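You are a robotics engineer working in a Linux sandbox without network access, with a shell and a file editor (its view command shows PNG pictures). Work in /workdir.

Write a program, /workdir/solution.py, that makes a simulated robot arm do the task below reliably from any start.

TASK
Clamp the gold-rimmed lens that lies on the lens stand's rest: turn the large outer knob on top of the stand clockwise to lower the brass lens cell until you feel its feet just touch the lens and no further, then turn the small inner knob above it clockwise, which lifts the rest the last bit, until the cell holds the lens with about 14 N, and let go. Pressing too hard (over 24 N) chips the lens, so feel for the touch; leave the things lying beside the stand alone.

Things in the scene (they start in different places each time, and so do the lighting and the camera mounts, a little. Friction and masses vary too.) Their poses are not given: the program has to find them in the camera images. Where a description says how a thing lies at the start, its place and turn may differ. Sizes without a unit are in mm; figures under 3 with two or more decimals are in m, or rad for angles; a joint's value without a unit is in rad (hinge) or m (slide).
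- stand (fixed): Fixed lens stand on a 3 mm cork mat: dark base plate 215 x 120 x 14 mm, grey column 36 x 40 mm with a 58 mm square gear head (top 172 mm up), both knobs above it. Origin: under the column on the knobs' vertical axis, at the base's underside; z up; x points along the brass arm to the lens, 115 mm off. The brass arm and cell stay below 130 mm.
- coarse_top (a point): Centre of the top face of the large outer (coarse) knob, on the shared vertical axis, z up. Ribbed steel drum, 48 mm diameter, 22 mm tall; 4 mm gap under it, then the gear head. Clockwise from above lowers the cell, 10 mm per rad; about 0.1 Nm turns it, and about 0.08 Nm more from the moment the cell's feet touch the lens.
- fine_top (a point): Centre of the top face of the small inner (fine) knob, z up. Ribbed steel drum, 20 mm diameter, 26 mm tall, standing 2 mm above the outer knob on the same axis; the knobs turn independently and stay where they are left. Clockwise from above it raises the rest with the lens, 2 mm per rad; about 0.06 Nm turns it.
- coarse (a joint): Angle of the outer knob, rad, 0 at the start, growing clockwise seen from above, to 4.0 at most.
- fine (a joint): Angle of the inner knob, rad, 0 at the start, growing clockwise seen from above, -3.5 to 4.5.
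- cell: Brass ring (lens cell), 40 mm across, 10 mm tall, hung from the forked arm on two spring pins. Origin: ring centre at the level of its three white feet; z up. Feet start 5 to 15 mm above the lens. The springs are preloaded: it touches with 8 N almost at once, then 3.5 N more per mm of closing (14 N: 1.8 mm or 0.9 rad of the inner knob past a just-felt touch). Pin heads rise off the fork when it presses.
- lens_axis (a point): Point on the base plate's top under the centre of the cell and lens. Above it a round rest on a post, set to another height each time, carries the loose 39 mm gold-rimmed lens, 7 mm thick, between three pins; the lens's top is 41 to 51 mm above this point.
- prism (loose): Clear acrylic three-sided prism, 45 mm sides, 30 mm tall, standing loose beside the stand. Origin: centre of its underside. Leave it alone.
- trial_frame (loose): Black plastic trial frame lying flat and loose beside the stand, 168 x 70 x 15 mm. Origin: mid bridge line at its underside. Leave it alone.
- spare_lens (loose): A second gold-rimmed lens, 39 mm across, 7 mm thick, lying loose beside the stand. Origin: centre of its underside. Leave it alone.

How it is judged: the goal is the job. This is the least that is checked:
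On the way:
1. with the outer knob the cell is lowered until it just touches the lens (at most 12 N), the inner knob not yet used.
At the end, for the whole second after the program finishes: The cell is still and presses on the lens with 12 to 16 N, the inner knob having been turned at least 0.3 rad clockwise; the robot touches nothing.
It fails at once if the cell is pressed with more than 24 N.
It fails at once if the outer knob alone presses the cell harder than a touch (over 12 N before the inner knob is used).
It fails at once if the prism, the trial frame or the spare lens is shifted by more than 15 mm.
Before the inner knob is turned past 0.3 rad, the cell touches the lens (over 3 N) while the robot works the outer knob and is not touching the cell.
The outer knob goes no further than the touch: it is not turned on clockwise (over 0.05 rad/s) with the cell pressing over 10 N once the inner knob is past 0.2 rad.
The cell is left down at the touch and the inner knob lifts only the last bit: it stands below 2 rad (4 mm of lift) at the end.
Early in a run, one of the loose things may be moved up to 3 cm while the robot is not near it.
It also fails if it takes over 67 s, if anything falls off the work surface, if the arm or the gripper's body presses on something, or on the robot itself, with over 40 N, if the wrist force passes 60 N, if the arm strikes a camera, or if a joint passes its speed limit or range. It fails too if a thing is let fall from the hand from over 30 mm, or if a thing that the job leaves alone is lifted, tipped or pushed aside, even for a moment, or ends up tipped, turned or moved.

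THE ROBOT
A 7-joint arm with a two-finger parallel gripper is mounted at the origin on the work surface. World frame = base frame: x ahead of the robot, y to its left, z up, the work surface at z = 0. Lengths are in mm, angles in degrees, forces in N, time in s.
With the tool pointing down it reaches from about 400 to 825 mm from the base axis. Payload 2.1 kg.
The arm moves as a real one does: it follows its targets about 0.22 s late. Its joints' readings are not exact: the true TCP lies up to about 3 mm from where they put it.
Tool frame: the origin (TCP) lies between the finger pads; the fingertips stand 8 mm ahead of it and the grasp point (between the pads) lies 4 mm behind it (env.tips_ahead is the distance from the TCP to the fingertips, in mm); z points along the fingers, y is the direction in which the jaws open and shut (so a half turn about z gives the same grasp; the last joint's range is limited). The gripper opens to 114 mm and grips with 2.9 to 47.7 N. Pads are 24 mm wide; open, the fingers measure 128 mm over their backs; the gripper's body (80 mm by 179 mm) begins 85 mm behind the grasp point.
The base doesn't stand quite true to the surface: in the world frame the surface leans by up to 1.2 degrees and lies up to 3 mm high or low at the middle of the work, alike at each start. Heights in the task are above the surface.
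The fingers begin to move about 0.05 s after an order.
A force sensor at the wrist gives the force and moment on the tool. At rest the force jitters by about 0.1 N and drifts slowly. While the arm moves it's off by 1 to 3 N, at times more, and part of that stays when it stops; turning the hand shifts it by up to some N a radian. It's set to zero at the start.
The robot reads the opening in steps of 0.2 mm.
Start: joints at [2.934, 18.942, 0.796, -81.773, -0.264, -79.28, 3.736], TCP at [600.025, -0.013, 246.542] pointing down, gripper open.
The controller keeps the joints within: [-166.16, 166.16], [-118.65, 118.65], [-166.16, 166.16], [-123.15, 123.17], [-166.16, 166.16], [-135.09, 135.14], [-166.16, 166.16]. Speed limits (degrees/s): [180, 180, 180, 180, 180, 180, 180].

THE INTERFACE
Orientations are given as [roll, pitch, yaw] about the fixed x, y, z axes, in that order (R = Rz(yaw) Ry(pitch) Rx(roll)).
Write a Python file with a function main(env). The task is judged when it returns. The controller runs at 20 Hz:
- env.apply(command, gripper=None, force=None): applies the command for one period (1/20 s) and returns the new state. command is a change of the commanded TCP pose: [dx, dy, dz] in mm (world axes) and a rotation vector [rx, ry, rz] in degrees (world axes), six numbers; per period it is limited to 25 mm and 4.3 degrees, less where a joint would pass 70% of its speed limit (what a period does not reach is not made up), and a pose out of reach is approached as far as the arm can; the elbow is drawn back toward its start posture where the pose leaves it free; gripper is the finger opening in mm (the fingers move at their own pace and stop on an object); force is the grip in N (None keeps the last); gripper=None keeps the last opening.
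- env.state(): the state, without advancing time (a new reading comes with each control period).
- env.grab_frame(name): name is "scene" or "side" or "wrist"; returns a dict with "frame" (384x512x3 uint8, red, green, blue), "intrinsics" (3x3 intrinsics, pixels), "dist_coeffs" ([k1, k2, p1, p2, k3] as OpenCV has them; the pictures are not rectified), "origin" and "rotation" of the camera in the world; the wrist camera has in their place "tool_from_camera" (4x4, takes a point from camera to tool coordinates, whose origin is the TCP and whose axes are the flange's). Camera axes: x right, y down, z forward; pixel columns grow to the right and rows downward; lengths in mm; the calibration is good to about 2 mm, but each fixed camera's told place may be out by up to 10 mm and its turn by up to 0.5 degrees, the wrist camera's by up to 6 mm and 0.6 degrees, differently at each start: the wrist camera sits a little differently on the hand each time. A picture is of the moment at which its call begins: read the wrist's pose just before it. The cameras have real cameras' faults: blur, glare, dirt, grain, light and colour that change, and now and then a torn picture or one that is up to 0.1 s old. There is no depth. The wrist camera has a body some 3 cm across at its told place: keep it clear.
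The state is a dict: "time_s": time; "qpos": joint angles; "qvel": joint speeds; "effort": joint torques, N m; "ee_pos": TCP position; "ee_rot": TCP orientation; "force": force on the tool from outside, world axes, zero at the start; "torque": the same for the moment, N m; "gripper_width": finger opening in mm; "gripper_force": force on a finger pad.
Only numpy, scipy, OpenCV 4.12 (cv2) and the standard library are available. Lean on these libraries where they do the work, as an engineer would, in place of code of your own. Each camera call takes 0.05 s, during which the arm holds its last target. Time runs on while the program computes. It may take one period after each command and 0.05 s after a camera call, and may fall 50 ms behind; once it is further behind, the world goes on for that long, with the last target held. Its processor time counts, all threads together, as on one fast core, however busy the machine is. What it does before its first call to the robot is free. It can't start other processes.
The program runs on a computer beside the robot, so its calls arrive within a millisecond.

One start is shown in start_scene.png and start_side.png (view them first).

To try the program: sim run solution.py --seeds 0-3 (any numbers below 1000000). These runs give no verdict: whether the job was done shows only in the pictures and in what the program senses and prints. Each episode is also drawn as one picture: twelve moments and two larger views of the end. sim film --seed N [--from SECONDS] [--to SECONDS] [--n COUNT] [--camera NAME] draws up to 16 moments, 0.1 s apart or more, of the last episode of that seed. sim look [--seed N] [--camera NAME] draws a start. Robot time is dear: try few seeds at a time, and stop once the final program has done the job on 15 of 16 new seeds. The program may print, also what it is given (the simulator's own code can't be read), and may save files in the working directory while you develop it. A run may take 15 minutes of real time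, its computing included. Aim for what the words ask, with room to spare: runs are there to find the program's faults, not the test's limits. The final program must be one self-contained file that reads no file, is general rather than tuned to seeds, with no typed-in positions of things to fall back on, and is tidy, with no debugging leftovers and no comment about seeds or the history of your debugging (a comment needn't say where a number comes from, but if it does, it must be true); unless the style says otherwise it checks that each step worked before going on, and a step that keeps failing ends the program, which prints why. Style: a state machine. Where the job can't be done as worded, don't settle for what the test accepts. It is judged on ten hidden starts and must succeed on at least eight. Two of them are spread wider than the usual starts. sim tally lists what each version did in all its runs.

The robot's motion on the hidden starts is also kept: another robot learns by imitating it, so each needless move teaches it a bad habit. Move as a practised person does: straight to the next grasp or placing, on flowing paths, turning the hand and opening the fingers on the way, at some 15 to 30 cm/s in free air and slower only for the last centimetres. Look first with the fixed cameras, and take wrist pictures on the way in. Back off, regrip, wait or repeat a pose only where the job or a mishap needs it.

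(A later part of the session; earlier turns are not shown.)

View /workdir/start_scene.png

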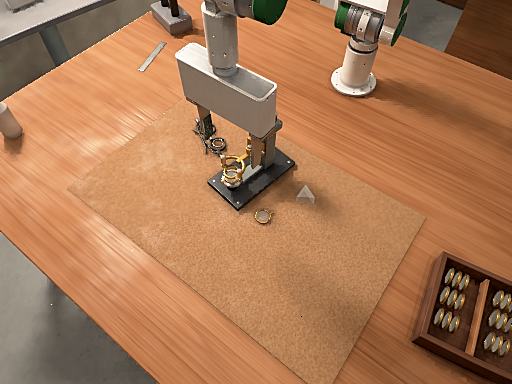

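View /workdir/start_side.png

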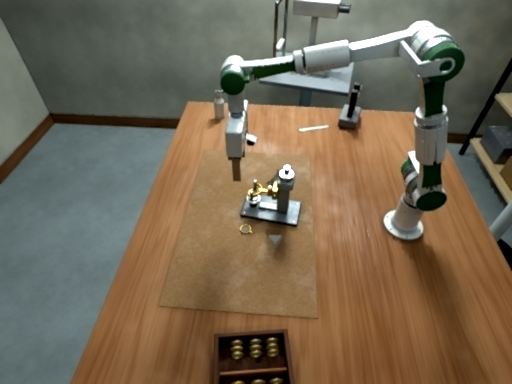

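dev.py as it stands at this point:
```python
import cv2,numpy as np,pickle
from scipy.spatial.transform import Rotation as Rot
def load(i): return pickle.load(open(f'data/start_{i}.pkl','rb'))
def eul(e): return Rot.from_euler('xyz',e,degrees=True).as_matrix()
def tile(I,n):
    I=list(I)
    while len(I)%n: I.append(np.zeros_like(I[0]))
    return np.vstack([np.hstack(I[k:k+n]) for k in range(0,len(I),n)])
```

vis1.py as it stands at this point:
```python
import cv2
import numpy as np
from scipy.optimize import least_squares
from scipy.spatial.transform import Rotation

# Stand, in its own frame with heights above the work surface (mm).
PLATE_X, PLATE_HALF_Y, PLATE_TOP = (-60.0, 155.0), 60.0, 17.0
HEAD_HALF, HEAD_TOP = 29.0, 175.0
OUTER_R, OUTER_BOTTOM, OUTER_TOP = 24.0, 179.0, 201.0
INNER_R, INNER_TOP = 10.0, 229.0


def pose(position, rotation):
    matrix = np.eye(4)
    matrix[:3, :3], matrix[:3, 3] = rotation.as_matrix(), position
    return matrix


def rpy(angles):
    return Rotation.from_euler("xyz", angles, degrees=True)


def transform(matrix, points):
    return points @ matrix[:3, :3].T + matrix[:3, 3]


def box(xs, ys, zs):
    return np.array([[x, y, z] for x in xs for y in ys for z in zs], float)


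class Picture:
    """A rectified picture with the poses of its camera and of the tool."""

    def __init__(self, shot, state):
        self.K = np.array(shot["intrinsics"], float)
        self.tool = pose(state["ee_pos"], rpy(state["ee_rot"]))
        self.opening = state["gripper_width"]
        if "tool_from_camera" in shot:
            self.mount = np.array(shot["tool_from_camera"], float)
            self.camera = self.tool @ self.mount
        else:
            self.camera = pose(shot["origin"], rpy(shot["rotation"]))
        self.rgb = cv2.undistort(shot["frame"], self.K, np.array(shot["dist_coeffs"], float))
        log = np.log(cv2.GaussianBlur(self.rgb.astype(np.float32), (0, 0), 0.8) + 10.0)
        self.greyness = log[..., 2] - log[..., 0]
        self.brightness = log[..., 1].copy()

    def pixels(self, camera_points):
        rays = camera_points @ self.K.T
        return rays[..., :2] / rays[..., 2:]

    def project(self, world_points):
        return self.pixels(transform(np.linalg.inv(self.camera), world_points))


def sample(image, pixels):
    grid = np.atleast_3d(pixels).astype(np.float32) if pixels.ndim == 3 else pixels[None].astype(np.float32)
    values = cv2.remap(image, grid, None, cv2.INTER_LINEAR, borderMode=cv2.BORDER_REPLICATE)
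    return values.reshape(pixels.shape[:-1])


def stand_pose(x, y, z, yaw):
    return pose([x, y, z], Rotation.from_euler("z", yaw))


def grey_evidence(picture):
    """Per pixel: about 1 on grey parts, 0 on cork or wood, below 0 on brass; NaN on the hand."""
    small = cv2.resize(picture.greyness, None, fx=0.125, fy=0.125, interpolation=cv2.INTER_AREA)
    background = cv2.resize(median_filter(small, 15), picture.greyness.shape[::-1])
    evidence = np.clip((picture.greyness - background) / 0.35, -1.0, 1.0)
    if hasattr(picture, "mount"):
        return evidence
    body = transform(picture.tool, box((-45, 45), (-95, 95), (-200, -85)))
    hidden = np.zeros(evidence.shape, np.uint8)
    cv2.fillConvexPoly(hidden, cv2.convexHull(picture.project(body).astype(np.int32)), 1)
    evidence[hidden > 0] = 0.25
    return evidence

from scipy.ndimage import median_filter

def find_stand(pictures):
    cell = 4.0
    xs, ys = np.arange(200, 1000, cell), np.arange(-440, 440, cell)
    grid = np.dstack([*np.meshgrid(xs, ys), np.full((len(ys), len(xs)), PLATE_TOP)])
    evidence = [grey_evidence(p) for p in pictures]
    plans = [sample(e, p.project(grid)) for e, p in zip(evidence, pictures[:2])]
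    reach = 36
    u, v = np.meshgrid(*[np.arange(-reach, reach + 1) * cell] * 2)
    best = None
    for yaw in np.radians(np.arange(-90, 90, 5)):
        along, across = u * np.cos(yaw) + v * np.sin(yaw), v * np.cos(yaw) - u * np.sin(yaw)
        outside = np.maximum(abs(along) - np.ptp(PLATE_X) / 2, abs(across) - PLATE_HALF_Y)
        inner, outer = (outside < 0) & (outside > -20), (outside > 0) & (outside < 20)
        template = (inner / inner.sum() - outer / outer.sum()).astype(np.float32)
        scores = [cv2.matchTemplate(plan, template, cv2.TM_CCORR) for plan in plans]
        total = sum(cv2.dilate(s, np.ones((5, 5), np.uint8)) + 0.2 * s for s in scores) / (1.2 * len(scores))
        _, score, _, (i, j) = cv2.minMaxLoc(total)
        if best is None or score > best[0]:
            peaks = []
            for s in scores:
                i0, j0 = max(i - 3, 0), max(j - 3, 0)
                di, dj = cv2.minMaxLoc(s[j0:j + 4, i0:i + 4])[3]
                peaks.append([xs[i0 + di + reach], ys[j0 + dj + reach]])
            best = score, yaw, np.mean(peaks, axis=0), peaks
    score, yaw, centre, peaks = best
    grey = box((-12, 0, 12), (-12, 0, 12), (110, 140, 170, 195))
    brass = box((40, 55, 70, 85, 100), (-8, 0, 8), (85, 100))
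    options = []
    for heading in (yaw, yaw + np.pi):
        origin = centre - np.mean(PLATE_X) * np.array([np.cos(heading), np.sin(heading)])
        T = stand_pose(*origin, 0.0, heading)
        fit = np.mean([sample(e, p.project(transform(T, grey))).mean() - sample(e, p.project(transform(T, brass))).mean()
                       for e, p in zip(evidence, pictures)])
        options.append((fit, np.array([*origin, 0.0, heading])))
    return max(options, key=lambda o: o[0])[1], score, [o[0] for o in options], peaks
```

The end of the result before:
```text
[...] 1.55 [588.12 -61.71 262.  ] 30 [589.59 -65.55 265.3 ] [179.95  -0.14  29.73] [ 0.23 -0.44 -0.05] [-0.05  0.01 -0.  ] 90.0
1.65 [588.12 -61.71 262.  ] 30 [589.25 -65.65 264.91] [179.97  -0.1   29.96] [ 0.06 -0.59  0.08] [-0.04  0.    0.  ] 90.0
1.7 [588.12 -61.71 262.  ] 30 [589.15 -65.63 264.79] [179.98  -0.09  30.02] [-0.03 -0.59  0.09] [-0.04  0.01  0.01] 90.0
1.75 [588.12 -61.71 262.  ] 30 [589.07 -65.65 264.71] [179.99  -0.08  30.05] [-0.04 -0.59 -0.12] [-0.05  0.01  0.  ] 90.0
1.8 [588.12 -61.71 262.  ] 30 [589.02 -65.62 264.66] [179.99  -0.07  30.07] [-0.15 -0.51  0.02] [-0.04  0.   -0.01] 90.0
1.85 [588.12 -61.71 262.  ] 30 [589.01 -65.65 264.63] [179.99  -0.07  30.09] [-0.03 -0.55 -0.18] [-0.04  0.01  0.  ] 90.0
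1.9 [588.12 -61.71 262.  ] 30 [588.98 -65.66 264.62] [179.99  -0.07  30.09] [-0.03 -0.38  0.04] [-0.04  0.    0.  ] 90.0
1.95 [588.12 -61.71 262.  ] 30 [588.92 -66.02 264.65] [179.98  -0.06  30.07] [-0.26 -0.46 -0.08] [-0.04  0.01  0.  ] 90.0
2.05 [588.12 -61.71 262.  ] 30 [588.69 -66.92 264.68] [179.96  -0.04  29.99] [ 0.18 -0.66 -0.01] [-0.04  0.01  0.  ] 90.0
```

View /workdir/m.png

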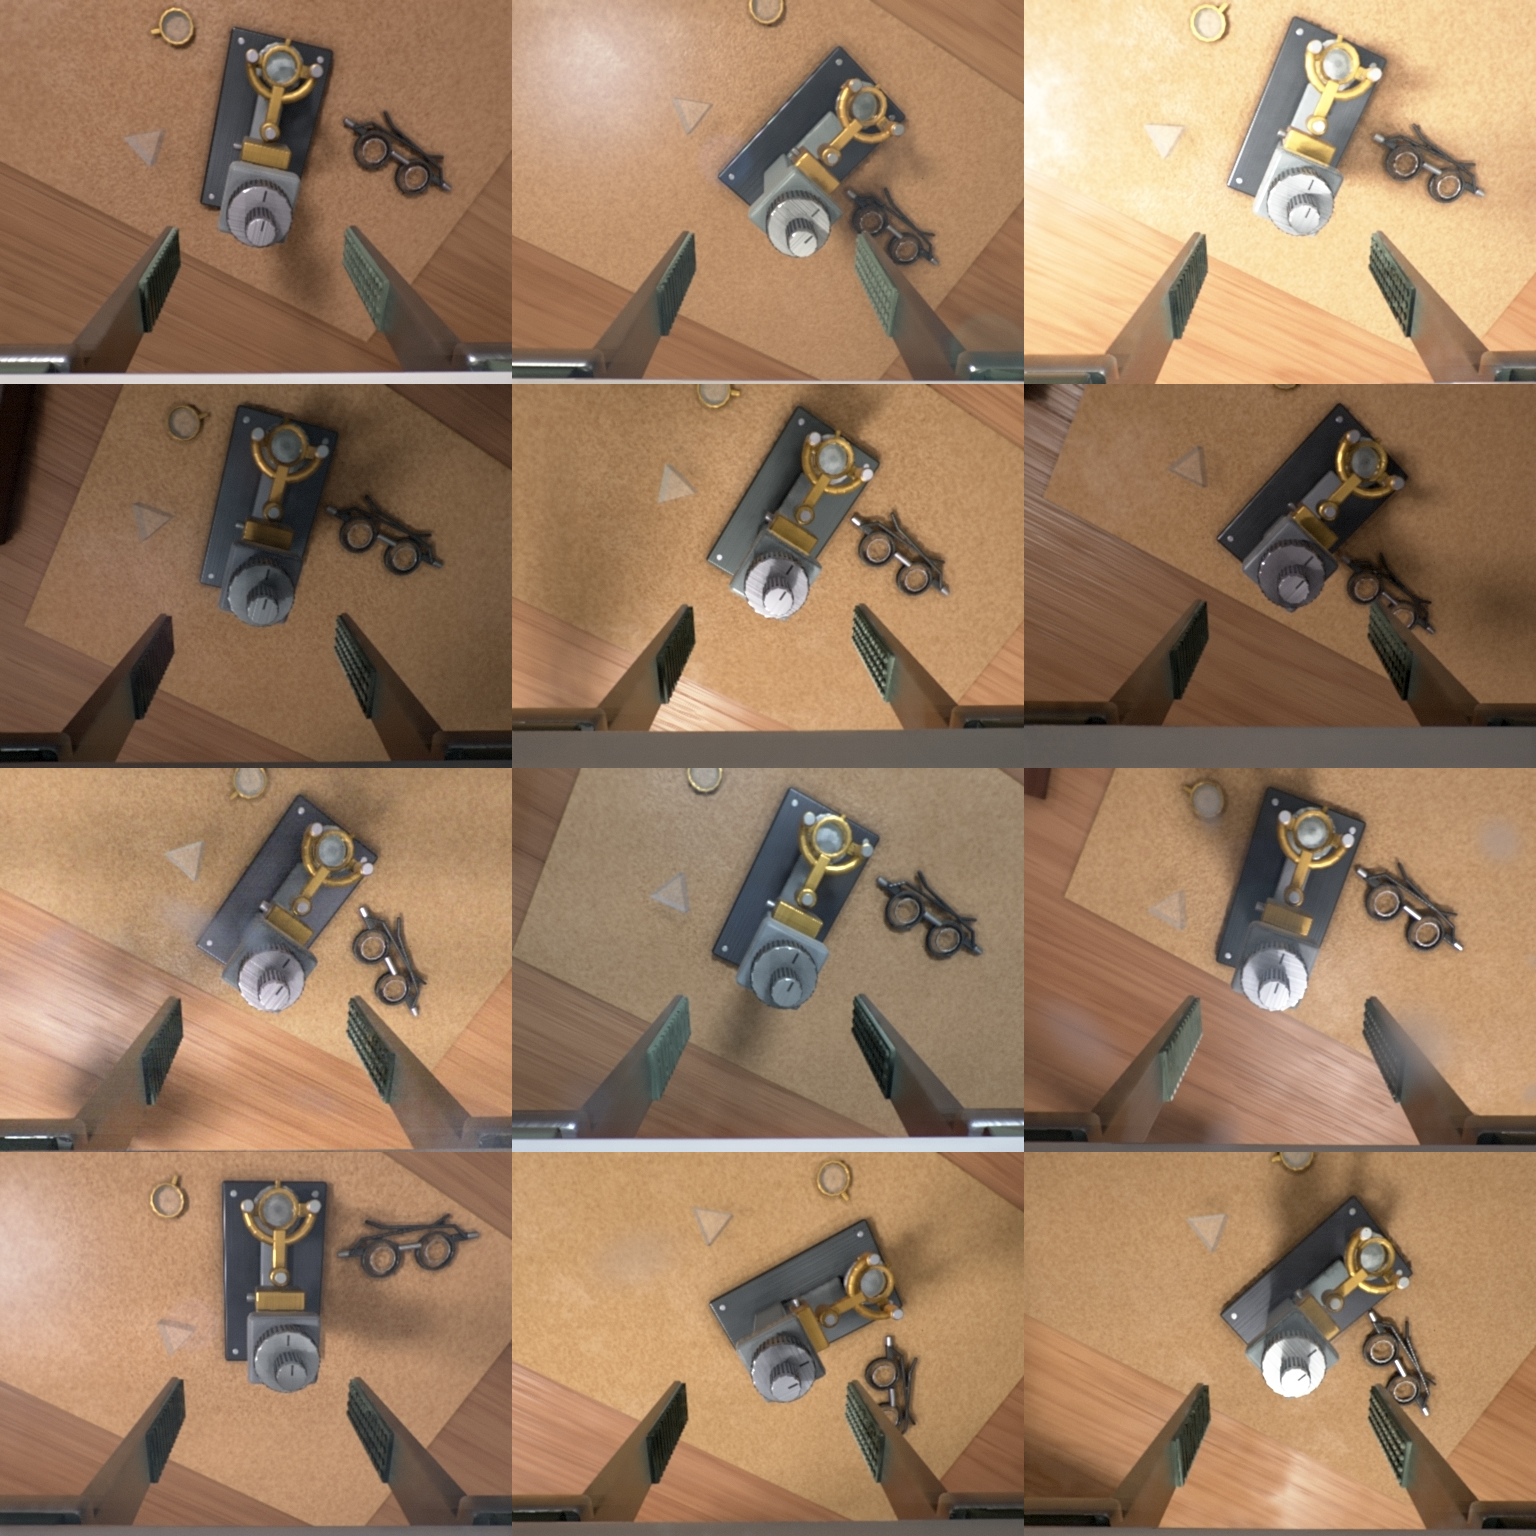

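```bash
cd /workdir; cat > vision.py <<'E'
# ---------------------------------------------------------------- geometry

def rpy(angles):
    return Rotation.from_euler("xyz", angles, degrees=True)


def pose(position, rotation):
    matrix = np.eye(4)
    matrix[:3, :3], matrix[:3, 3] = rotation.as_matrix(), position
    return matrix


def transform(matrix, points):
    return points @ matrix[:3, :3].T + matrix[:3, 3]


def lattice(xs, ys, zs):
    return np.array([[x, y, z] for x in xs for y in ys for z in zs], float)


def stand_frame(stand):
    """World from stand. stand = (x, y, z of the outer knob's top centre, yaw, lean x, lean y)."""
    rotation = Rotation.from_euler("zxy", stand[3:])
    return pose(stand[:3] - rotation.apply([0.0, 0.0, OUTER_TOP]), rotation)


def line(start, end, outward, count):
    """An edge is an array of rows (point, tangent, outward direction)."""
    points = np.linspace(start, end, count)
    tangent = (points[-1] - points[0]) / np.linalg.norm(points[-1] - points[0])
    return np.stack(np.broadcast_arrays(points, tangent, np.array(outward, float)), axis=1)


def circle(radius, z, count):
    angle = np.linspace(0.0, 2 * np.pi, count, endpoint=False)
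    outward = np.column_stack([np.cos(angle), np.sin(angle), np.zeros(count)])
    return np.stack([radius * outward + [0, 0, z], np.cross([0, 0, 1], outward), outward], axis=1)


def rectangle(xs, half_y, z, spacing):
    (x0, x1), corner = xs, 6.0
    long, short = int((x1 - x0) / spacing), int(2 * half_y / spacing)
    sides = [line([x0 + corner, s * half_y, z], [x1 - corner, s * half_y, z], [0, s, 0], long) for s in (-1, 1)]
    ends = [line([x, corner - half_y, z], [x, half_y - corner, z], [s, 0, 0], short) for s, x in ((-1, x0), (1, x1))]
    return np.concatenate(sides + ends)


# ---------------------------------------------------------------- pictures

def sample(image, pixels):
    grid = pixels.reshape(-1, pixels.shape[-2], 2).astype(np.float32)
    values = cv2.remap(image, grid, None, cv2.INTER_LINEAR, borderMode=cv2.BORDER_REPLICATE)
    return values.reshape(pixels.shape[:-1])


class Picture:
    """A rectified picture with the poses of its camera and of the tool."""

    def __init__(self, shot, state):
        self.intrinsics = np.array(shot["intrinsics"], float)
        self.tool = pose(state["ee_pos"], rpy(state["ee_rot"]))
        self.opening = state["gripper_width"]
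        self.on_wrist = "tool_from_camera" in shot
        if self.on_wrist:
            self.camera = self.tool @ np.array(shot["tool_from_camera"], float)
        else:
            self.camera = pose(shot["origin"], rpy(shot["rotation"]))
        rgb = cv2.undistort(shot["frame"], self.intrinsics, np.array(shot["dist_coeffs"], float))
        log = np.log(cv2.GaussianBlur(rgb.astype(np.float32), (0, 0), 0.8) + 10.0)
        self.brightness = log[..., 1].copy()
        self.greyness = log[..., 2] - log[..., 0]  # high on steel and paint, low on cork, wood and brass

    def project(self, points, frame=np.eye(4)):
        """Pixels of points given in `frame`."""
        rays = transform(np.linalg.solve(self.camera, frame), points) @ self.intrinsics.T
        return rays[..., :2] / rays[..., 2:]

    def covered(self, solids, frame):
        """Mask of the pixels that convex solids cover."""
        mask = np.zeros(self.greyness.shape, np.uint8)
        for corners in solids:
            cv2.fillConvexPoly(mask, cv2.convexHull(self.project(corners, frame).round().astype(np.int32)), 1)
        return mask

    def outline(self, edges, frame):
        """Pixels and outward unit normals of model edges."""
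        pixels = self.project(edges[:, 0], frame)
        tangent = self.project(edges[:, 0] + edges[:, 1], frame) - pixels
        outward = self.project(edges[:, 0] + edges[:, 2], frame) - pixels
        normals = tangent[:, ::-1] * [1, -1] / np.linalg.norm(tangent, axis=1, keepdims=True)
        return pixels, normals * np.sign(np.sum(normals * outward, axis=1, keepdims=True))

    def contrast(self, pixels, normals, kinds):
        """Edge strength, 0 to 1, across `normals`; the last pixel axis but one runs over the edge points."""
        grey, bright = (sample(image, pixels - normals) - sample(image, pixels + normals)
                        for image in (self.greyness, self.brightness))
        step = np.select([kinds == GREY_INSIDE, kinds == DARK_INSIDE],
                         [grey, grey - 0.5 * bright], np.hypot(grey, 0.7 * bright)).clip(0.0)
        return step / (step + 0.2)


def grey_evidence(picture):
    """Per pixel: near 1 on grey parts, 0 on cork or wood, below 0 on brass."""
    small = cv2.resize(picture.greyness, None, fx=0.125, fy=0.125, interpolation=cv2.INTER_AREA)
    background = cv2.resize(median_filter(small, 31 if picture.on_wrist else 15), picture.greyness.shape[::-1])
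    evidence = np.clip((picture.greyness - background) / 0.35, -1.0, 1.0)
    if not picture.on_wrist:
        evidence[picture.covered([HAND_BODY], picture.tool) > 0] = 0.25
    return evidence


def find_stand(fixed, wrist):
    """The stand's rough pose from the fixed cameras' pictures, or None."""
    cell, reach, slack = 4.0, 36, 2
    xs, ys = np.arange(200, 1000, cell), np.arange(-460, 460, cell)
    plane = np.dstack([*np.meshgrid(xs, ys), np.full((len(ys), len(xs)), PLATE_TOP)])
    evidence = {picture: grey_evidence(picture) for picture in [*fixed, wrist]}
    plans = [sample(evidence[picture], picture.project(plane)) for picture in fixed]

    # Match the base plate's outline in the plan views, which may disagree by `slack` cells.
    u, v = np.meshgrid(*[np.arange(-reach, reach + 1) * cell] * 2)
    matches = []
    for yaw in np.radians(np.arange(-90, 90, 5)):
        along, across = u * np.cos(yaw) + v * np.sin(yaw), v * np.cos(yaw) - u * np.sin(yaw)
        beyond = np.maximum(abs(along) - np.ptp(PLATE_X) / 2, abs(across) - PLATE_HALF_Y)
        inner, outer = (beyond < 0) & (beyond > -20), (beyond > 0) & (beyond < 20)
        template = (inner / inner.sum() - outer / outer.sum()).astype(np.float32)
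        scores = [cv2.matchTemplate(plan, template, cv2.TM_CCORR) for plan in plans]
        total = np.mean([0.8 * maximum_filter(score, 2 * slack + 1) + 0.2 * score for score in scores], axis=0)
        _, score, _, (i, j) = cv2.minMaxLoc(total)
        matches.append((score, yaw, xs[i + reach], ys[j + reach]))
    score, yaw, x, y = max(matches)
    if score < MIN_PLATE_MATCH:
        return None

    # The column is at the grey end of the plate, the brass arm reaches toward the other.
    column = lattice((-12, 0, 12), (-12, 0, 12), (110, 140, 170, 195))
    brass = lattice((35, 50, 65, 80, 95, 110, 125), (-20, -10, 0, 10, 20), (85, 100))

    def agreement(stand):
        frame = stand_frame(stand)
        return sum(sample(grey, picture.project(column, frame)).mean()
                   - np.quantile(sample(grey, picture.project(brass, frame)), 0.3)
                   for picture, grey in evidence.items())

    offset = np.mean(PLATE_X)
    return max((np.array([x - offset * np.cos(a), y - offset * np.sin(a), OUTER_TOP, a, 0.0, 0.0])
                for a in (yaw, yaw + np.pi)), key=agreement)


def fit_edges(picture, edges, kinds, frame_of, start, prior, spread, trials):
    """Lay model edges on the picture's: the best of `trials`, then robust least squares.

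    Returns the parameters of `frame_of` and, per edge point, whether the picture bears it out.
    """
    _, normals = picture.outline(edges, frame_of(start))
    pixels = picture.project(edges[:, 0], frame_of(start))
    slopes = np.array([picture.project(edges[:, 0], frame_of(start + step * 0.01)) - pixels
                       for step in np.eye(len(start))]) / 0.01
    moved = pixels + np.tensordot(trials, slopes, 1)
    params = start + trials[picture.contrast(moved, normals, kinds).sum(axis=1).argmax()]

    for window in (4.0, 2.5, 1.5):
        pixels, normals = picture.outline(edges, frame_of(params))
        shifts = np.arange(-window, window + 0.1, 0.25)
        strength = picture.contrast(pixels + shifts[:, None, None] * normals, normals, kinds)
        peak = strength.argmax(axis=0)
        seen = (peak > 0) & (peak < len(shifts) - 1) & (strength.max(axis=0) > 0.25)
        found = pixels + shifts[peak, None] * normals

        def misses(p):
            return np.sum((picture.project(edges[:, 0], frame_of(p)) - found) * normals, axis=1)

        params = least_squares(lambda p: np.r_[misses(p)[seen] / 0.7, (p - prior) / spread],
                               params, loss="cauchy", x_scale=spread, max_nfev=6).x
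    return params, seen & (abs(misses(params)) < 1.2)


def correct_mount(picture):
    """Shift the wrist camera to where the fingers' outline puts it; False if they are not made out."""
    edges = []
    for side in (-1, 1):
        face, back = side * picture.opening / 2, side * (picture.opening / 2 + FINGER_THICKNESS)
        half = PAD_HALF_WIDTH
        edges += [line([2 - half, face, TIPS_AHEAD], [half - 2, face, TIPS_AHEAD], [0, -side, 0], 20),
                  line([-half, face, 5], [-half, face, -40], [-1, 0, 0], 20),
                  line([half, back, 2], [half, back, -45], [0, side, 0], 20)]
    edges = np.concatenate(edges)
    steps = np.arange(-9, 9.1, 1.5)
    shift, agrees = fit_edges(picture, edges, np.full(len(edges), DARK_INSIDE),
                              lambda p: picture.tool @ pose(p, Rotation.identity()),
                              np.zeros(3), np.zeros(3), np.full(3, 4.0), lattice(steps, steps, steps[1::2]))
    picture.camera[:3, 3] -= picture.tool[:3, :3] @ shift
    picture.dbg = (shift, agrees, edges)
    return agrees.mean() > MIN_EDGE_SHARE


def refine_stand(picture, stand):
    """The stand's pose from a wrist picture taken above the knobs, or None."""
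    if not correct_mount(picture):
        return None
    inner = np.concatenate([circle(INNER_R + 1, z, 12)[:, 0] for z in (OUTER_TOP, INNER_TOP)])
    outer = np.concatenate([circle(OUTER_R + 1, z, 16)[:, 0] for z in (HEAD_TOP, OUTER_TOP)])
    head = lattice(*[(-HEAD_HALF - 2, HEAD_HALF + 2)] * 2, (HEAD_TOP - 30, HEAD_TOP))
    parts = [(circle(INNER_R, INNER_TOP, 40), ANY_CONTRAST, []),
             (circle(OUTER_R, OUTER_TOP, 80), ANY_CONTRAST, [inner]),
             (rectangle(PLATE_X, PLATE_HALF_Y, PLATE_TOP, 5.0), GREY_INSIDE, [inner, outer, head])]
    frame = stand_frame(stand)
    edges, kinds = [], []
    for part, kind, in_front in parts:
        hidden = picture.covered(in_front, frame)
        hidden[[0, -1]] = hidden[:, [0, -1]] = 1
        edges.append(part[sample(hidden, picture.project(part[:, 0], frame)) == 0])
        kinds += [kind] * len(edges[-1])
    edges, kinds = np.concatenate(edges), np.array(kinds)

    prior = np.array([*stand[:2], OUTER_TOP, stand[3], 0.0, 0.0])
    spread = np.array([30.0, 30.0, 4.0, 0.2, 0.015, 0.015])
    for reach, step, turns in ((27.0, 3.0, (-0.09, -0.045, 0.0, 0.045, 0.09)), (6.0, 1.0, (0.0,))):
        steps = np.arange(-reach, reach + 0.1, step)
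        trials = np.array([[x, y, 0, turn, 0, 0] for x, y, turn in lattice(steps, steps, turns)])
        stand, agrees = fit_edges(picture, edges, kinds, stand_frame, stand, prior, spread, trials)
    picture.dbg2 = (stand, agrees, edges, kinds)
    good = all(agrees[kinds == kind].mean() > MIN_EDGE_SHARE for kind in (ANY_CONTRAST, GREY_INSIDE))
    return stand if good else None
E
cat > head.py <<'E'
import cv2
import numpy as np
from scipy.ndimage import maximum_filter, median_filter
from scipy.optimize import least_squares
from scipy.spatial.transform import Rotation

# The stand in its own frame, heights above the work surface (mm).
PLATE_X, PLATE_HALF_Y, PLATE_TOP = (-60.0, 155.0), 60.0, 17.0
HEAD_HALF, HEAD_TOP = 29.0, 175.0
OUTER_R, OUTER_TOP = 24.0, 201.0
INNER_R, INNER_TOP = 10.0, 229.0

# The hand in the tool frame (mm).
TIPS_AHEAD, PAD_HALF_WIDTH, FINGER_THICKNESS = 8.0, 12.0, 7.0
HAND_BODY = np.array([[x, y, z] for x in (-45, 45) for y in (-95, 95) for z in (-200, -85)], float)

# Vision.
GREY_INSIDE, DARK_INSIDE, ANY_CONTRAST = range(3)
MIN_PLATE_MATCH = 0.25
MIN_EDGE_SHARE = 0.4


E
cat > t2.py <<'E'
from dev import *
import time,sys
exec(open('head.py').read()+open('vision.py').read())
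np.set_printoptions(precision=2,suppress=True,linewidth=200)
I=[]
def draw(p,shot):
    f=cv2.undistort(shot['frame'],p.intrinsics,np.array(shot['dist_coeffs']))[...,::-1]
    f=cv2.resize(f,None,fx=3,fy=3,interpolation=cv2.INTER_CUBIC)
    L=[(p.project(p.dbg[2][:,0],p.tool),p.dbg[1])]
    if hasattr(p,'dbg2'): L.append((p.project(p.dbg2[2][:,0],stand_frame(p.dbg2[0])),p.dbg2[1]))
    for px,ag in L:
        for q,a in zip(px,ag): cv2.circle(f,tuple((q*3+1).round().astype(int)),2,(0,255,0) if a else (0,0,255),-1)
    return f[:1050,380:1280]
if __name__=='__main__':
  for i in range(12):
    d=pickle.load(open(f'data/hover_{i}.pkl','rb'))
    s=find_stand([Picture(d[c],d['state']) for c in ('scene','side')],Picture(d['wrist'],d['state']))
    print(i,s)
    for k,(shot,st) in enumerate(d['pics']):
        t=time.process_time();p=Picture(shot,st);r=refine_stand(p,s);t=time.process_time()-t
        print('   ',p.dbg[0],p.dbg[1].reshape(6,-1).mean(1),r if r is None else np.r_[r[:3],np.degrees(r[3:])],np.array([p.dbg2[1][p.dbg2[3]==k].mean() for k in (0,2)]) if hasattr(p,'dbg2') else '',round(t,2))
        if k==1:I.append(draw(p,shot))
  cv2.imwrite('m.png',cv2.resize(tile(I[:6],3),None,fx=.75,fy=.75,interpolation=cv2.INTER_AREA))
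E
OMP_NUM_THREADS=1 python3 t2.py
```

View /workdir/m.png

```text
0 [486.12 -96.29 201.     0.26   0.     0.  ]
    [ 2.6   0.41 -8.1 ] [0.95 1.   0.45 1.   1.   0.3 ] [ 479.91 -108.79  182.9    17.23    0.8     0.74] [0.94 0.93] 0.25
    [ 2.51  0.55 -8.07] [0.9  1.   0.45 0.95 0.9  0.35] [ 480.4  -108.81  183.8    17.47    1.02    0.39] [0.95 0.88] 0.32
    [ 2.55  0.6  -7.9 ] [1.   1.   0.35 0.9  1.   0.25] [ 480.47 -108.75  184.15   17.29    1.      0.38] [0.91 0.92] 0.33
1 [590.12 -59.71 201.    -0.26   0.     0.  ]
    [-2.24  1.28 -3.87] [0.95 1.   0.4  0.95 0.85 0.25] [586.09 -89.83 185.37 -13.61   1.19  -0.05] [0.82 0.92] 0.27
    [-1.94  1.43 -3.79] [1.   1.   0.4  0.75 1.   0.1 ] [586.01 -90.2  185.56 -13.73   1.38   0.03] [0.81 0.93] 0.27
    [-1.9   1.43 -3.64] [1.   1.   0.35 0.7  1.   0.05] [586.04 -90.1  185.89 -13.84   1.36   0.  ] [0.8  0.96] 0.29
2 [488.68  15.86 201.     0.09   0.     0.  ]
    [-1.28  2.15 -7.94] [1.   1.   0.   1.   0.   0.25] [497.95   5.85 187.69   6.47   1.48   0.42] [0.76 0.78] 0.25
    [-1.36  2.14 -7.82] [1.   1.   0.3  1.   0.   0.35] [497.02   5.63 186.49   6.36   1.46   0.78] [0.91 0.84] 0.22
    [-1.38  2.11 -7.72] [1.   1.   0.25 0.95 0.   0.45] [498.2    5.32 187.22   5.97   1.47   0.68] [0.9  0.85] 0.28
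3 [574.12 159.71 201.     0.26   0.     0.  ]
    [-0.26 -3.46 -7.07] [1.   1.   0.35 0.85 0.1  0.4 ] [574.18 155.4  188.17  16.32   1.15   0.28] [0.96 0.81] 0.26
    [ 0.28 -3.28 -7.34] [0.95 1.   0.2  0.9  0.75 0.2 ] [573.96 154.46 188.16  15.49   1.19   0.31] [0.99 0.88] 0.31
    [-0.14 -3.44 -7.02] [1.  1.  0.3 0.9 0.2 0.4] [574.37 154.52 188.26  15.28   1.16   0.2 ] [0.98 0.84] 0.31
4 [556.5 -20.  201.    0.    0.    0. ]
    [ 3.24  0.52 -2.63] [1.   1.   0.2  0.95 0.   0.55] [557.85 -24.51 182.35  -2.11   1.08   0.34] [0.97 0.82] 0.26
    [ 2.83  0.46 -2.43] [1.   1.   0.6  0.9  0.   0.45] [558.35 -24.81 180.35  -2.41   1.22  -0.05] [0.88 0.74] 0.32
    [ 3.01  0.46 -2.44] [1.   1.   0.5  0.95 0.   0.45] [558.21 -24.72 181.19  -2.42   1.14   0.02] [0.86 0.78] 0.28
5 [430.12 100.29 201.    -0.26   0.     0.  ]
    [ 7.77  2.3  -3.99] [0.95 1.   0.2  1.   1.   0.05] [433.92  94.56 184.99 -13.43   1.35   0.79] [0.88 0.73] 0.26
    [ 7.62  2.17 -3.63] [1.  1.  0.2 0.9 1.  0. ] [435.27  93.94 188.04 -13.95   1.14   0.5 ] [0.67 0.93] 0.23
    [ 7.6   2.15 -3.72] [1.   1.   0.15 0.9  1.   0.1 ] [435.09  93.83 187.3  -14.03   1.14   0.22] [0.79 0.92] 0.26
6 [437.22 -59.75 201.    -0.17   0.     0.  ]
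    [  1.68   2.26 -10.1 ] [1.   1.   0.4  1.   0.   0.45] [435.19 -72.   185.68  -6.28   1.24   0.8 ] [0.87 0.88] 0.25
    [  1.51   2.31 -10.09] [1.  1.  0.5 1.  0.  0.5] [435.12 -72.22 184.93  -6.21   1.33   0.28] [0.79 0.78] 0.24
    [  1.61   2.32 -10.07] [1.   1.   0.55 1.   0.   0.4 ] [435.63 -72.2  186.32  -6.19   1.29   0.35] [0.8  0.79] 0.27
7 [520.5 108.  201.    0.    0.    0. ]
    [ 2.44 -0.32 -7.03] [1.   1.   0.35 0.9  1.   0.  ] [522.61  93.69 187.52   3.86   0.97   0.6 ] [0.99 0.89] 0.3
    [ 2.34 -0.31 -7.  ] [0.95 1.   0.45 1.   0.95 0.  ] [523.9   93.71 190.27   3.39   0.78   0.61] [0.9  0.88] 0.27
    [ 2.32 -0.31 -7.15] [1.   1.   0.4  0.9  0.95 0.  ] [523.88  93.75 190.06   3.27   0.7    0.59] [0.84 0.88] 0.28
8 [425.22 131.75 201.     0.17   0.     0.  ]
    [ 0.57 -0.84 -6.37] [1.  0.1 0.5 0.9 1.  0. ] [421.5  128.78 189.11  11.98   0.83   0.58] [0.96 0.82] 0.25
    [ 1.27 -1.1  -6.25] [1.   0.8  0.45 0.85 1.   0.  ] [421.37 127.46 189.25  10.89   1.18   0.06] [0.95 0.77] 0.27
    [ 1.12 -1.05 -6.28] [1.   0.65 0.45 0.85 1.   0.  ] [421.55 127.62 189.46  10.88   1.12  -0.07] [0.95 0.79] 0.23
9 [586.86 -71.75 201.     0.52   0.     0.  ]
    [ 3.1   3.16 -7.75] [1.   1.   0.35 0.95 1.   0.  ] [586.67 -91.15 184.9   29.72   0.72   0.12] [0.96 0.84] 0.22
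    [ 3.22  3.29 -7.75] [1.   1.   0.25 1.   1.   0.  ] [586.49 -91.2  185.01  29.71   0.83   0.02] [0.96 0.81] 0.23
    [ 3.21  3.29 -7.55] [1.   1.   0.3  0.95 1.   0.  ] [586.47 -91.33 184.58  29.72   0.88  -0.11] [0.94 0.81] 0.43
10 [546.86 -24.25 201.    -0.52   0.     0.  ]
    [-1.77 -3.72 -3.63] [1.   1.   0.55 0.95 0.   0.15] [545.12 -45.89 185.59 -32.36   1.39   0.71] [0.69 0.94] 0.24
    [-1.61 -3.61 -3.94] [1.   1.   0.35 0.95 0.   0.15] [544.92 -46.08 185.02 -32.4    1.47   0.53] [0.71 0.88] 0.32
    [-1.79 -3.66 -3.98] [1.   1.   0.35 1.   0.   0.15] [545.28 -45.95 185.64 -32.47   1.45   0.6 ] [0.69 0.9 ] 0.23
11 [491.36 -71.75 201.    -0.35   0.     0.  ]
    [-1.34  2.65 -4.59] [1.   1.   0.4  0.85 1.   0.3 ] [490.29 -79.89 186.14 -19.61   0.66   0.29] [0.73 0.85] 0.25
    [-1.4   2.72 -4.6 ] [0.95 0.95 0.3  0.8  1.   0.15] [490.42 -80.25 185.51 -19.52   0.88   0.09] [0.83 0.82] 0.38
    [-1.32  2.73 -4.86] [0.95 1.   0.25 0.9  1.   0.15] [490.45 -80.16 185.52 -19.49   0.85   0.04] [0.83 0.81] 0.23
```

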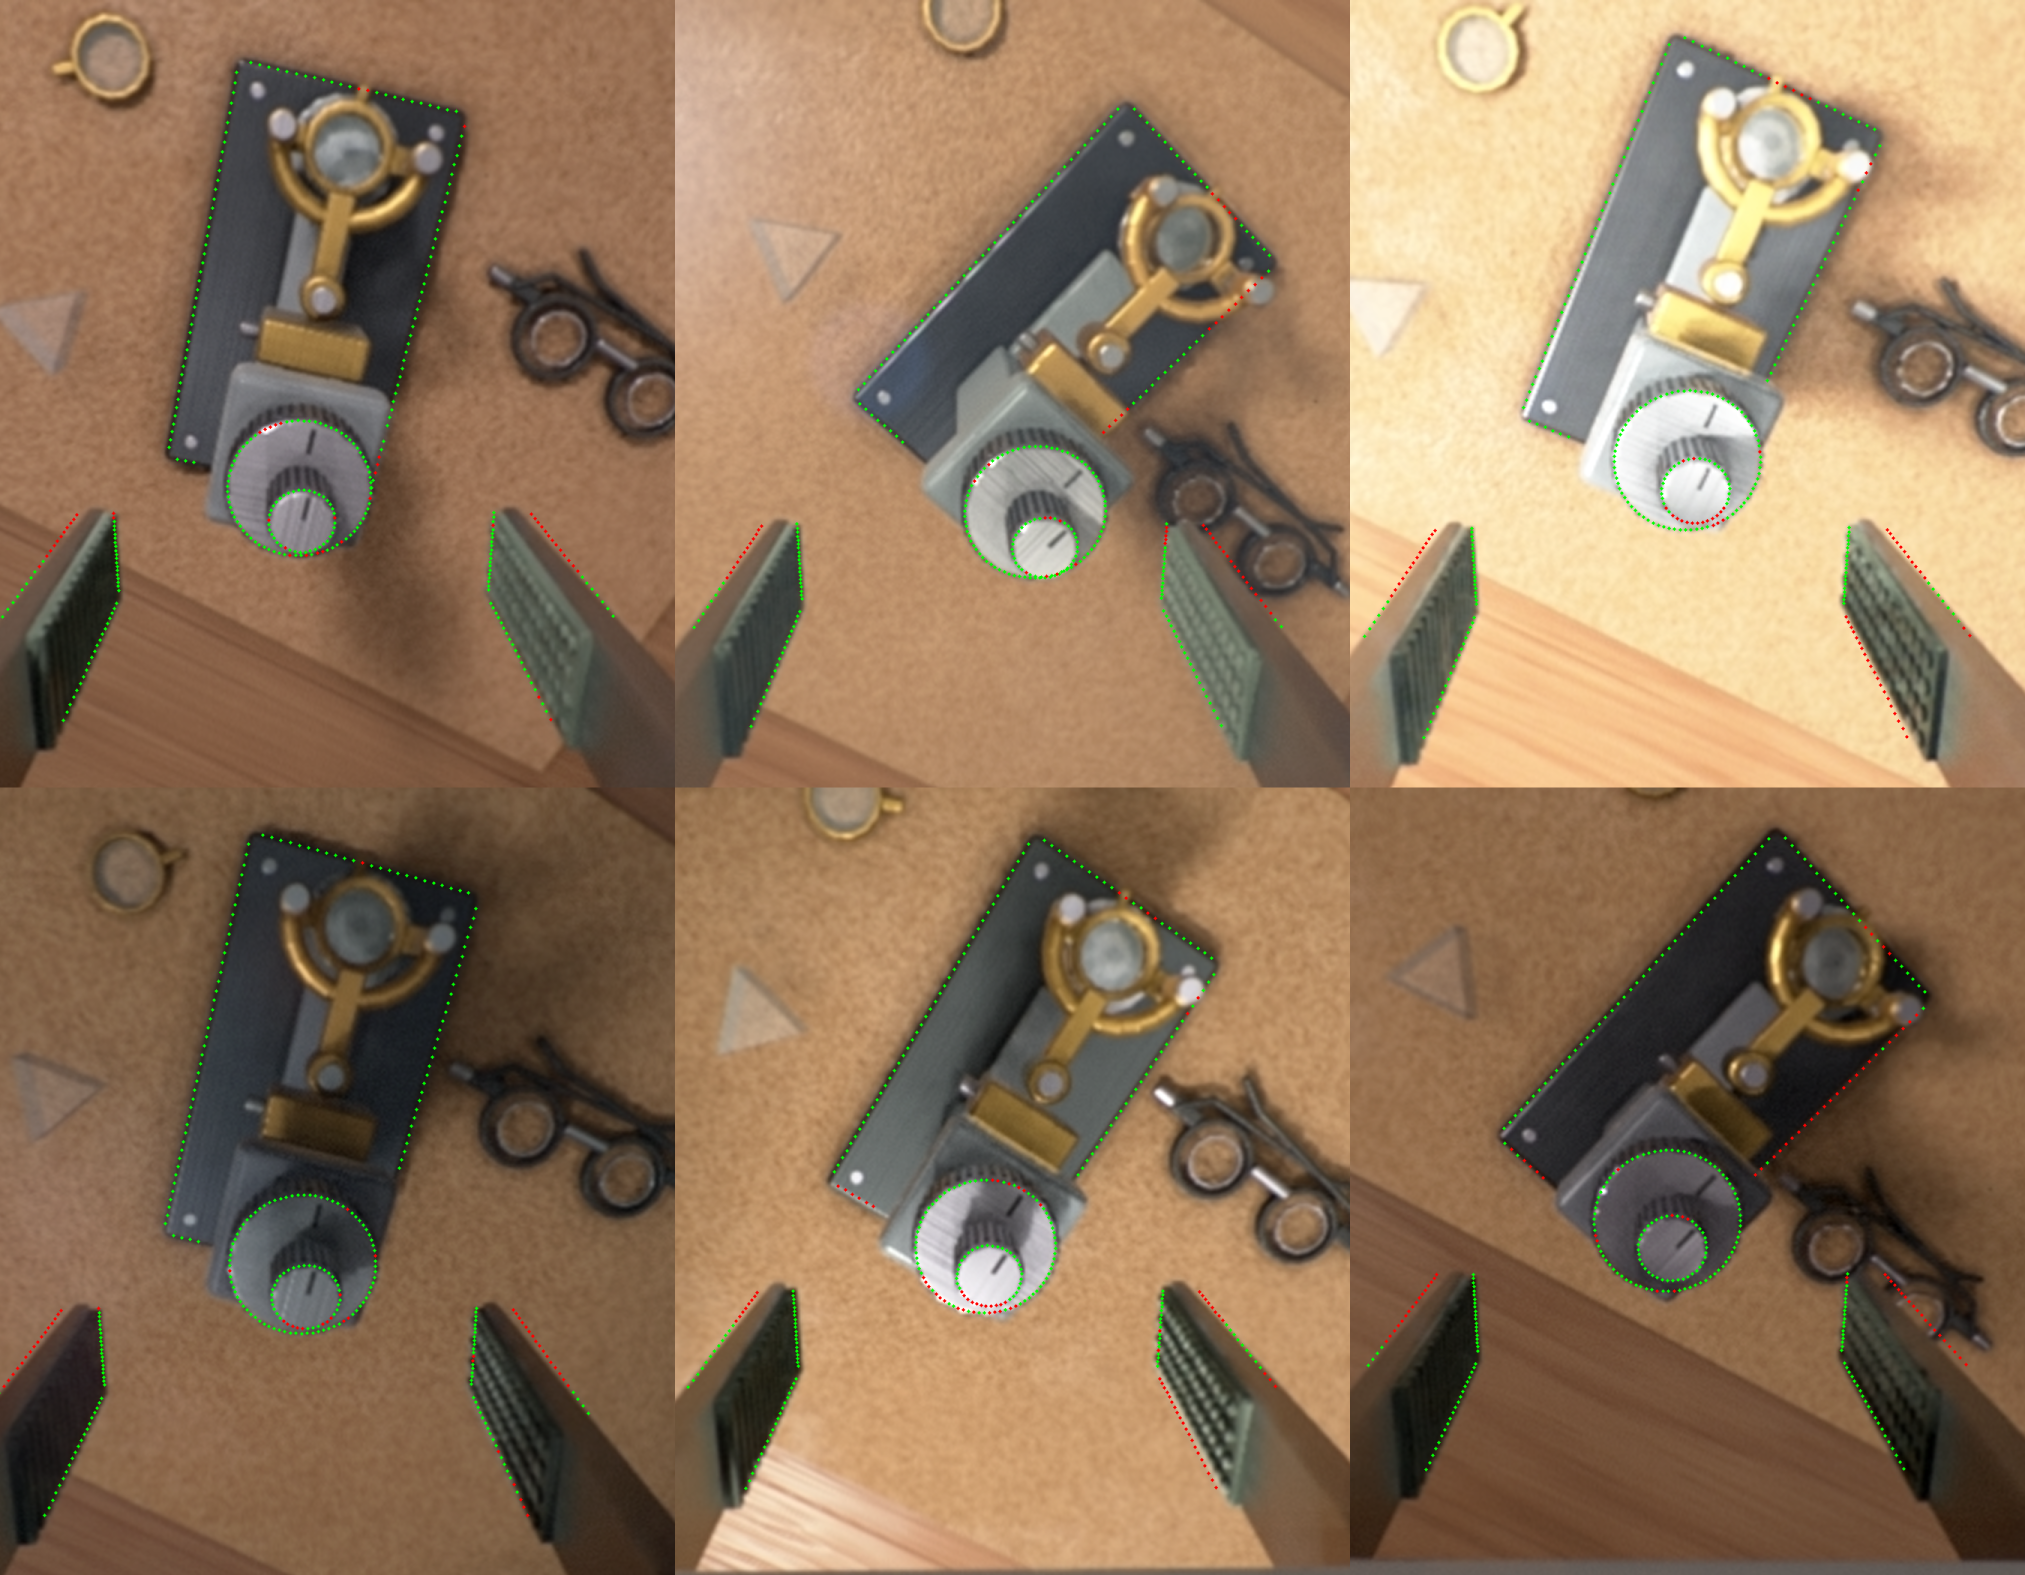

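```bash
cd /workdir; python3 - <<'E'
s=open('vision.py').read()
a=s.index("        log = np.log(cv2.Gauss"); b=s.index("    def project")
s=s[:a]+'''        red, green, blue = cv2.split(cv2.GaussianBlur(rgb.astype(np.float32), (0, 0), 0.8) + 10.0)
        self.greyness = np.log(blue / red)  # high on steel and paint, low on cork, wood and brass
        light = cv2.blur(green, (41, 41))
        self.tint, self.brightness = (blue - red) / light, green / light  # linear, so edges stay in place

'''+s[b:]
s=s.replace("for image in (self.greyness, self.brightness)","for image in (self.tint, self.brightness)")
open('vision.py','w').write(s)
E
OMP_NUM_THREADS=1 python3 t2.py | awk 'NR%4==3'
cat > t3.py <<'E'
from t2 import *
# mean rectified finger picture on the planes of the pad face, after alignment
acc=[]
for i in range(12):
    d=pickle.load(open(f'data/hover_{i}.pkl','rb'));shot,st=d['pics'][2];p=Picture(shot,st);correct_mount(p)
    f=cv2.undistort(shot['frame'],p.intrinsics,np.array(shot['dist_coeffs']))[...,::-1]
    row=[]
    for s in (-1,1):
        z,x=np.meshgrid(np.arange(-60,20,.1),np.arange(-25,25,.1))
        a=cv2.remap(f,p.project(np.dstack([x,0*x+s*45,z]),p.tool).astype(np.float32),None,cv2.INTER_CUBIC)
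        z,y=np.meshgrid(np.arange(-60,20,.1),np.arange(35,65,.1))
        b=cv2.remap(f,p.project(np.dstack([0*y+12,s*y,z]),p.tool).astype(np.float32),None,cv2.INTER_CUBIC)
        row.append(np.vstack([a,b]))
    acc.append(np.hstack(row))
m=np.mean(acc,0).astype(np.uint8)
for o in (0,800):
    cv2.rectangle(m,(o+100,130),(o+680,370),(0,0,255),1);cv2.rectangle(m,(o+100,600),(o+680,670),(0,0,255),1)
cv2.imwrite('m.png',m)
E
python3 t3.py
```

View /workdir/m.png

```text
    [ 1.99  0.77 -6.31] [1.   1.   0.55 1.   1.   0.45] [ 481.65 -107.24  190.4    17.4     0.92    0.52] [0.98 0.72] 0.31
    [-2.28  1.68 -2.76] [1.   1.   0.5  0.65 1.   0.15] [586.59 -89.16 188.64 -13.53   1.24  -0.07] [0.82 0.82] 0.23
    [-1.52  2.37 -6.48] [1.  1.  0.6 1.  0.4 0.5] [497.38   6.29 190.66   6.57   1.36   0.72] [0.97 0.79] 0.26
    [-0.27 -3.12 -5.7 ] [1.  1.  0.6 0.9 1.  0.3] [575.08 154.91 192.68  15.64   1.26   0.39] [0.99 0.82] 0.27
    [2.56 0.74 0.08] [1.   1.   0.6  0.95 0.   0.55] [559.46 -23.84 187.83  -2.6    1.39   0.11] [0.92 0.79] 0.31
    [ 6.36  2.23 -1.81] [1.   1.   0.6  0.9  1.   0.05] [436.57  95.08 192.47 -13.47   1.16   0.23] [0.89 0.84] 0.26
    [ 1.21  2.47 -8.66] [1.   1.   0.65 1.   0.   0.55] [436.26 -71.49 189.81  -6.13   1.38   0.44] [0.88 0.83] 0.3
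    [ 1.48 -0.52 -5.67] [1.   1.   0.55 1.   1.   0.35] [525.    94.   192.81   3.28   0.91   0.66] [0.98 0.84] 0.27
    [ 0.64 -1.19 -5.17] [1.   0.55 0.45 0.85 1.   0.15] [422.36 127.99 192.45  11.14   0.97  -0.09] [0.83 0.82] 0.29
    [ 2.28  3.3  -5.66] [1.   1.   0.65 1.   1.   0.1 ] [587.53 -90.38 189.17  29.5    0.96  -0.17] [0.96 0.79] 0.24
    [-1.63 -3.13 -1.68] [1.   1.   0.65 1.   0.3  0.2 ] [545.18 -45.3  190.05 -32.47   1.75   0.23] [0.8  0.87] 0.25
    [-1.96  2.83 -2.48] [1.   1.   0.45 0.9  1.   0.3 ] [491.3  -79.54 189.5  -19.45   1.    -0.02] [0.82 0.85] 0.29
```

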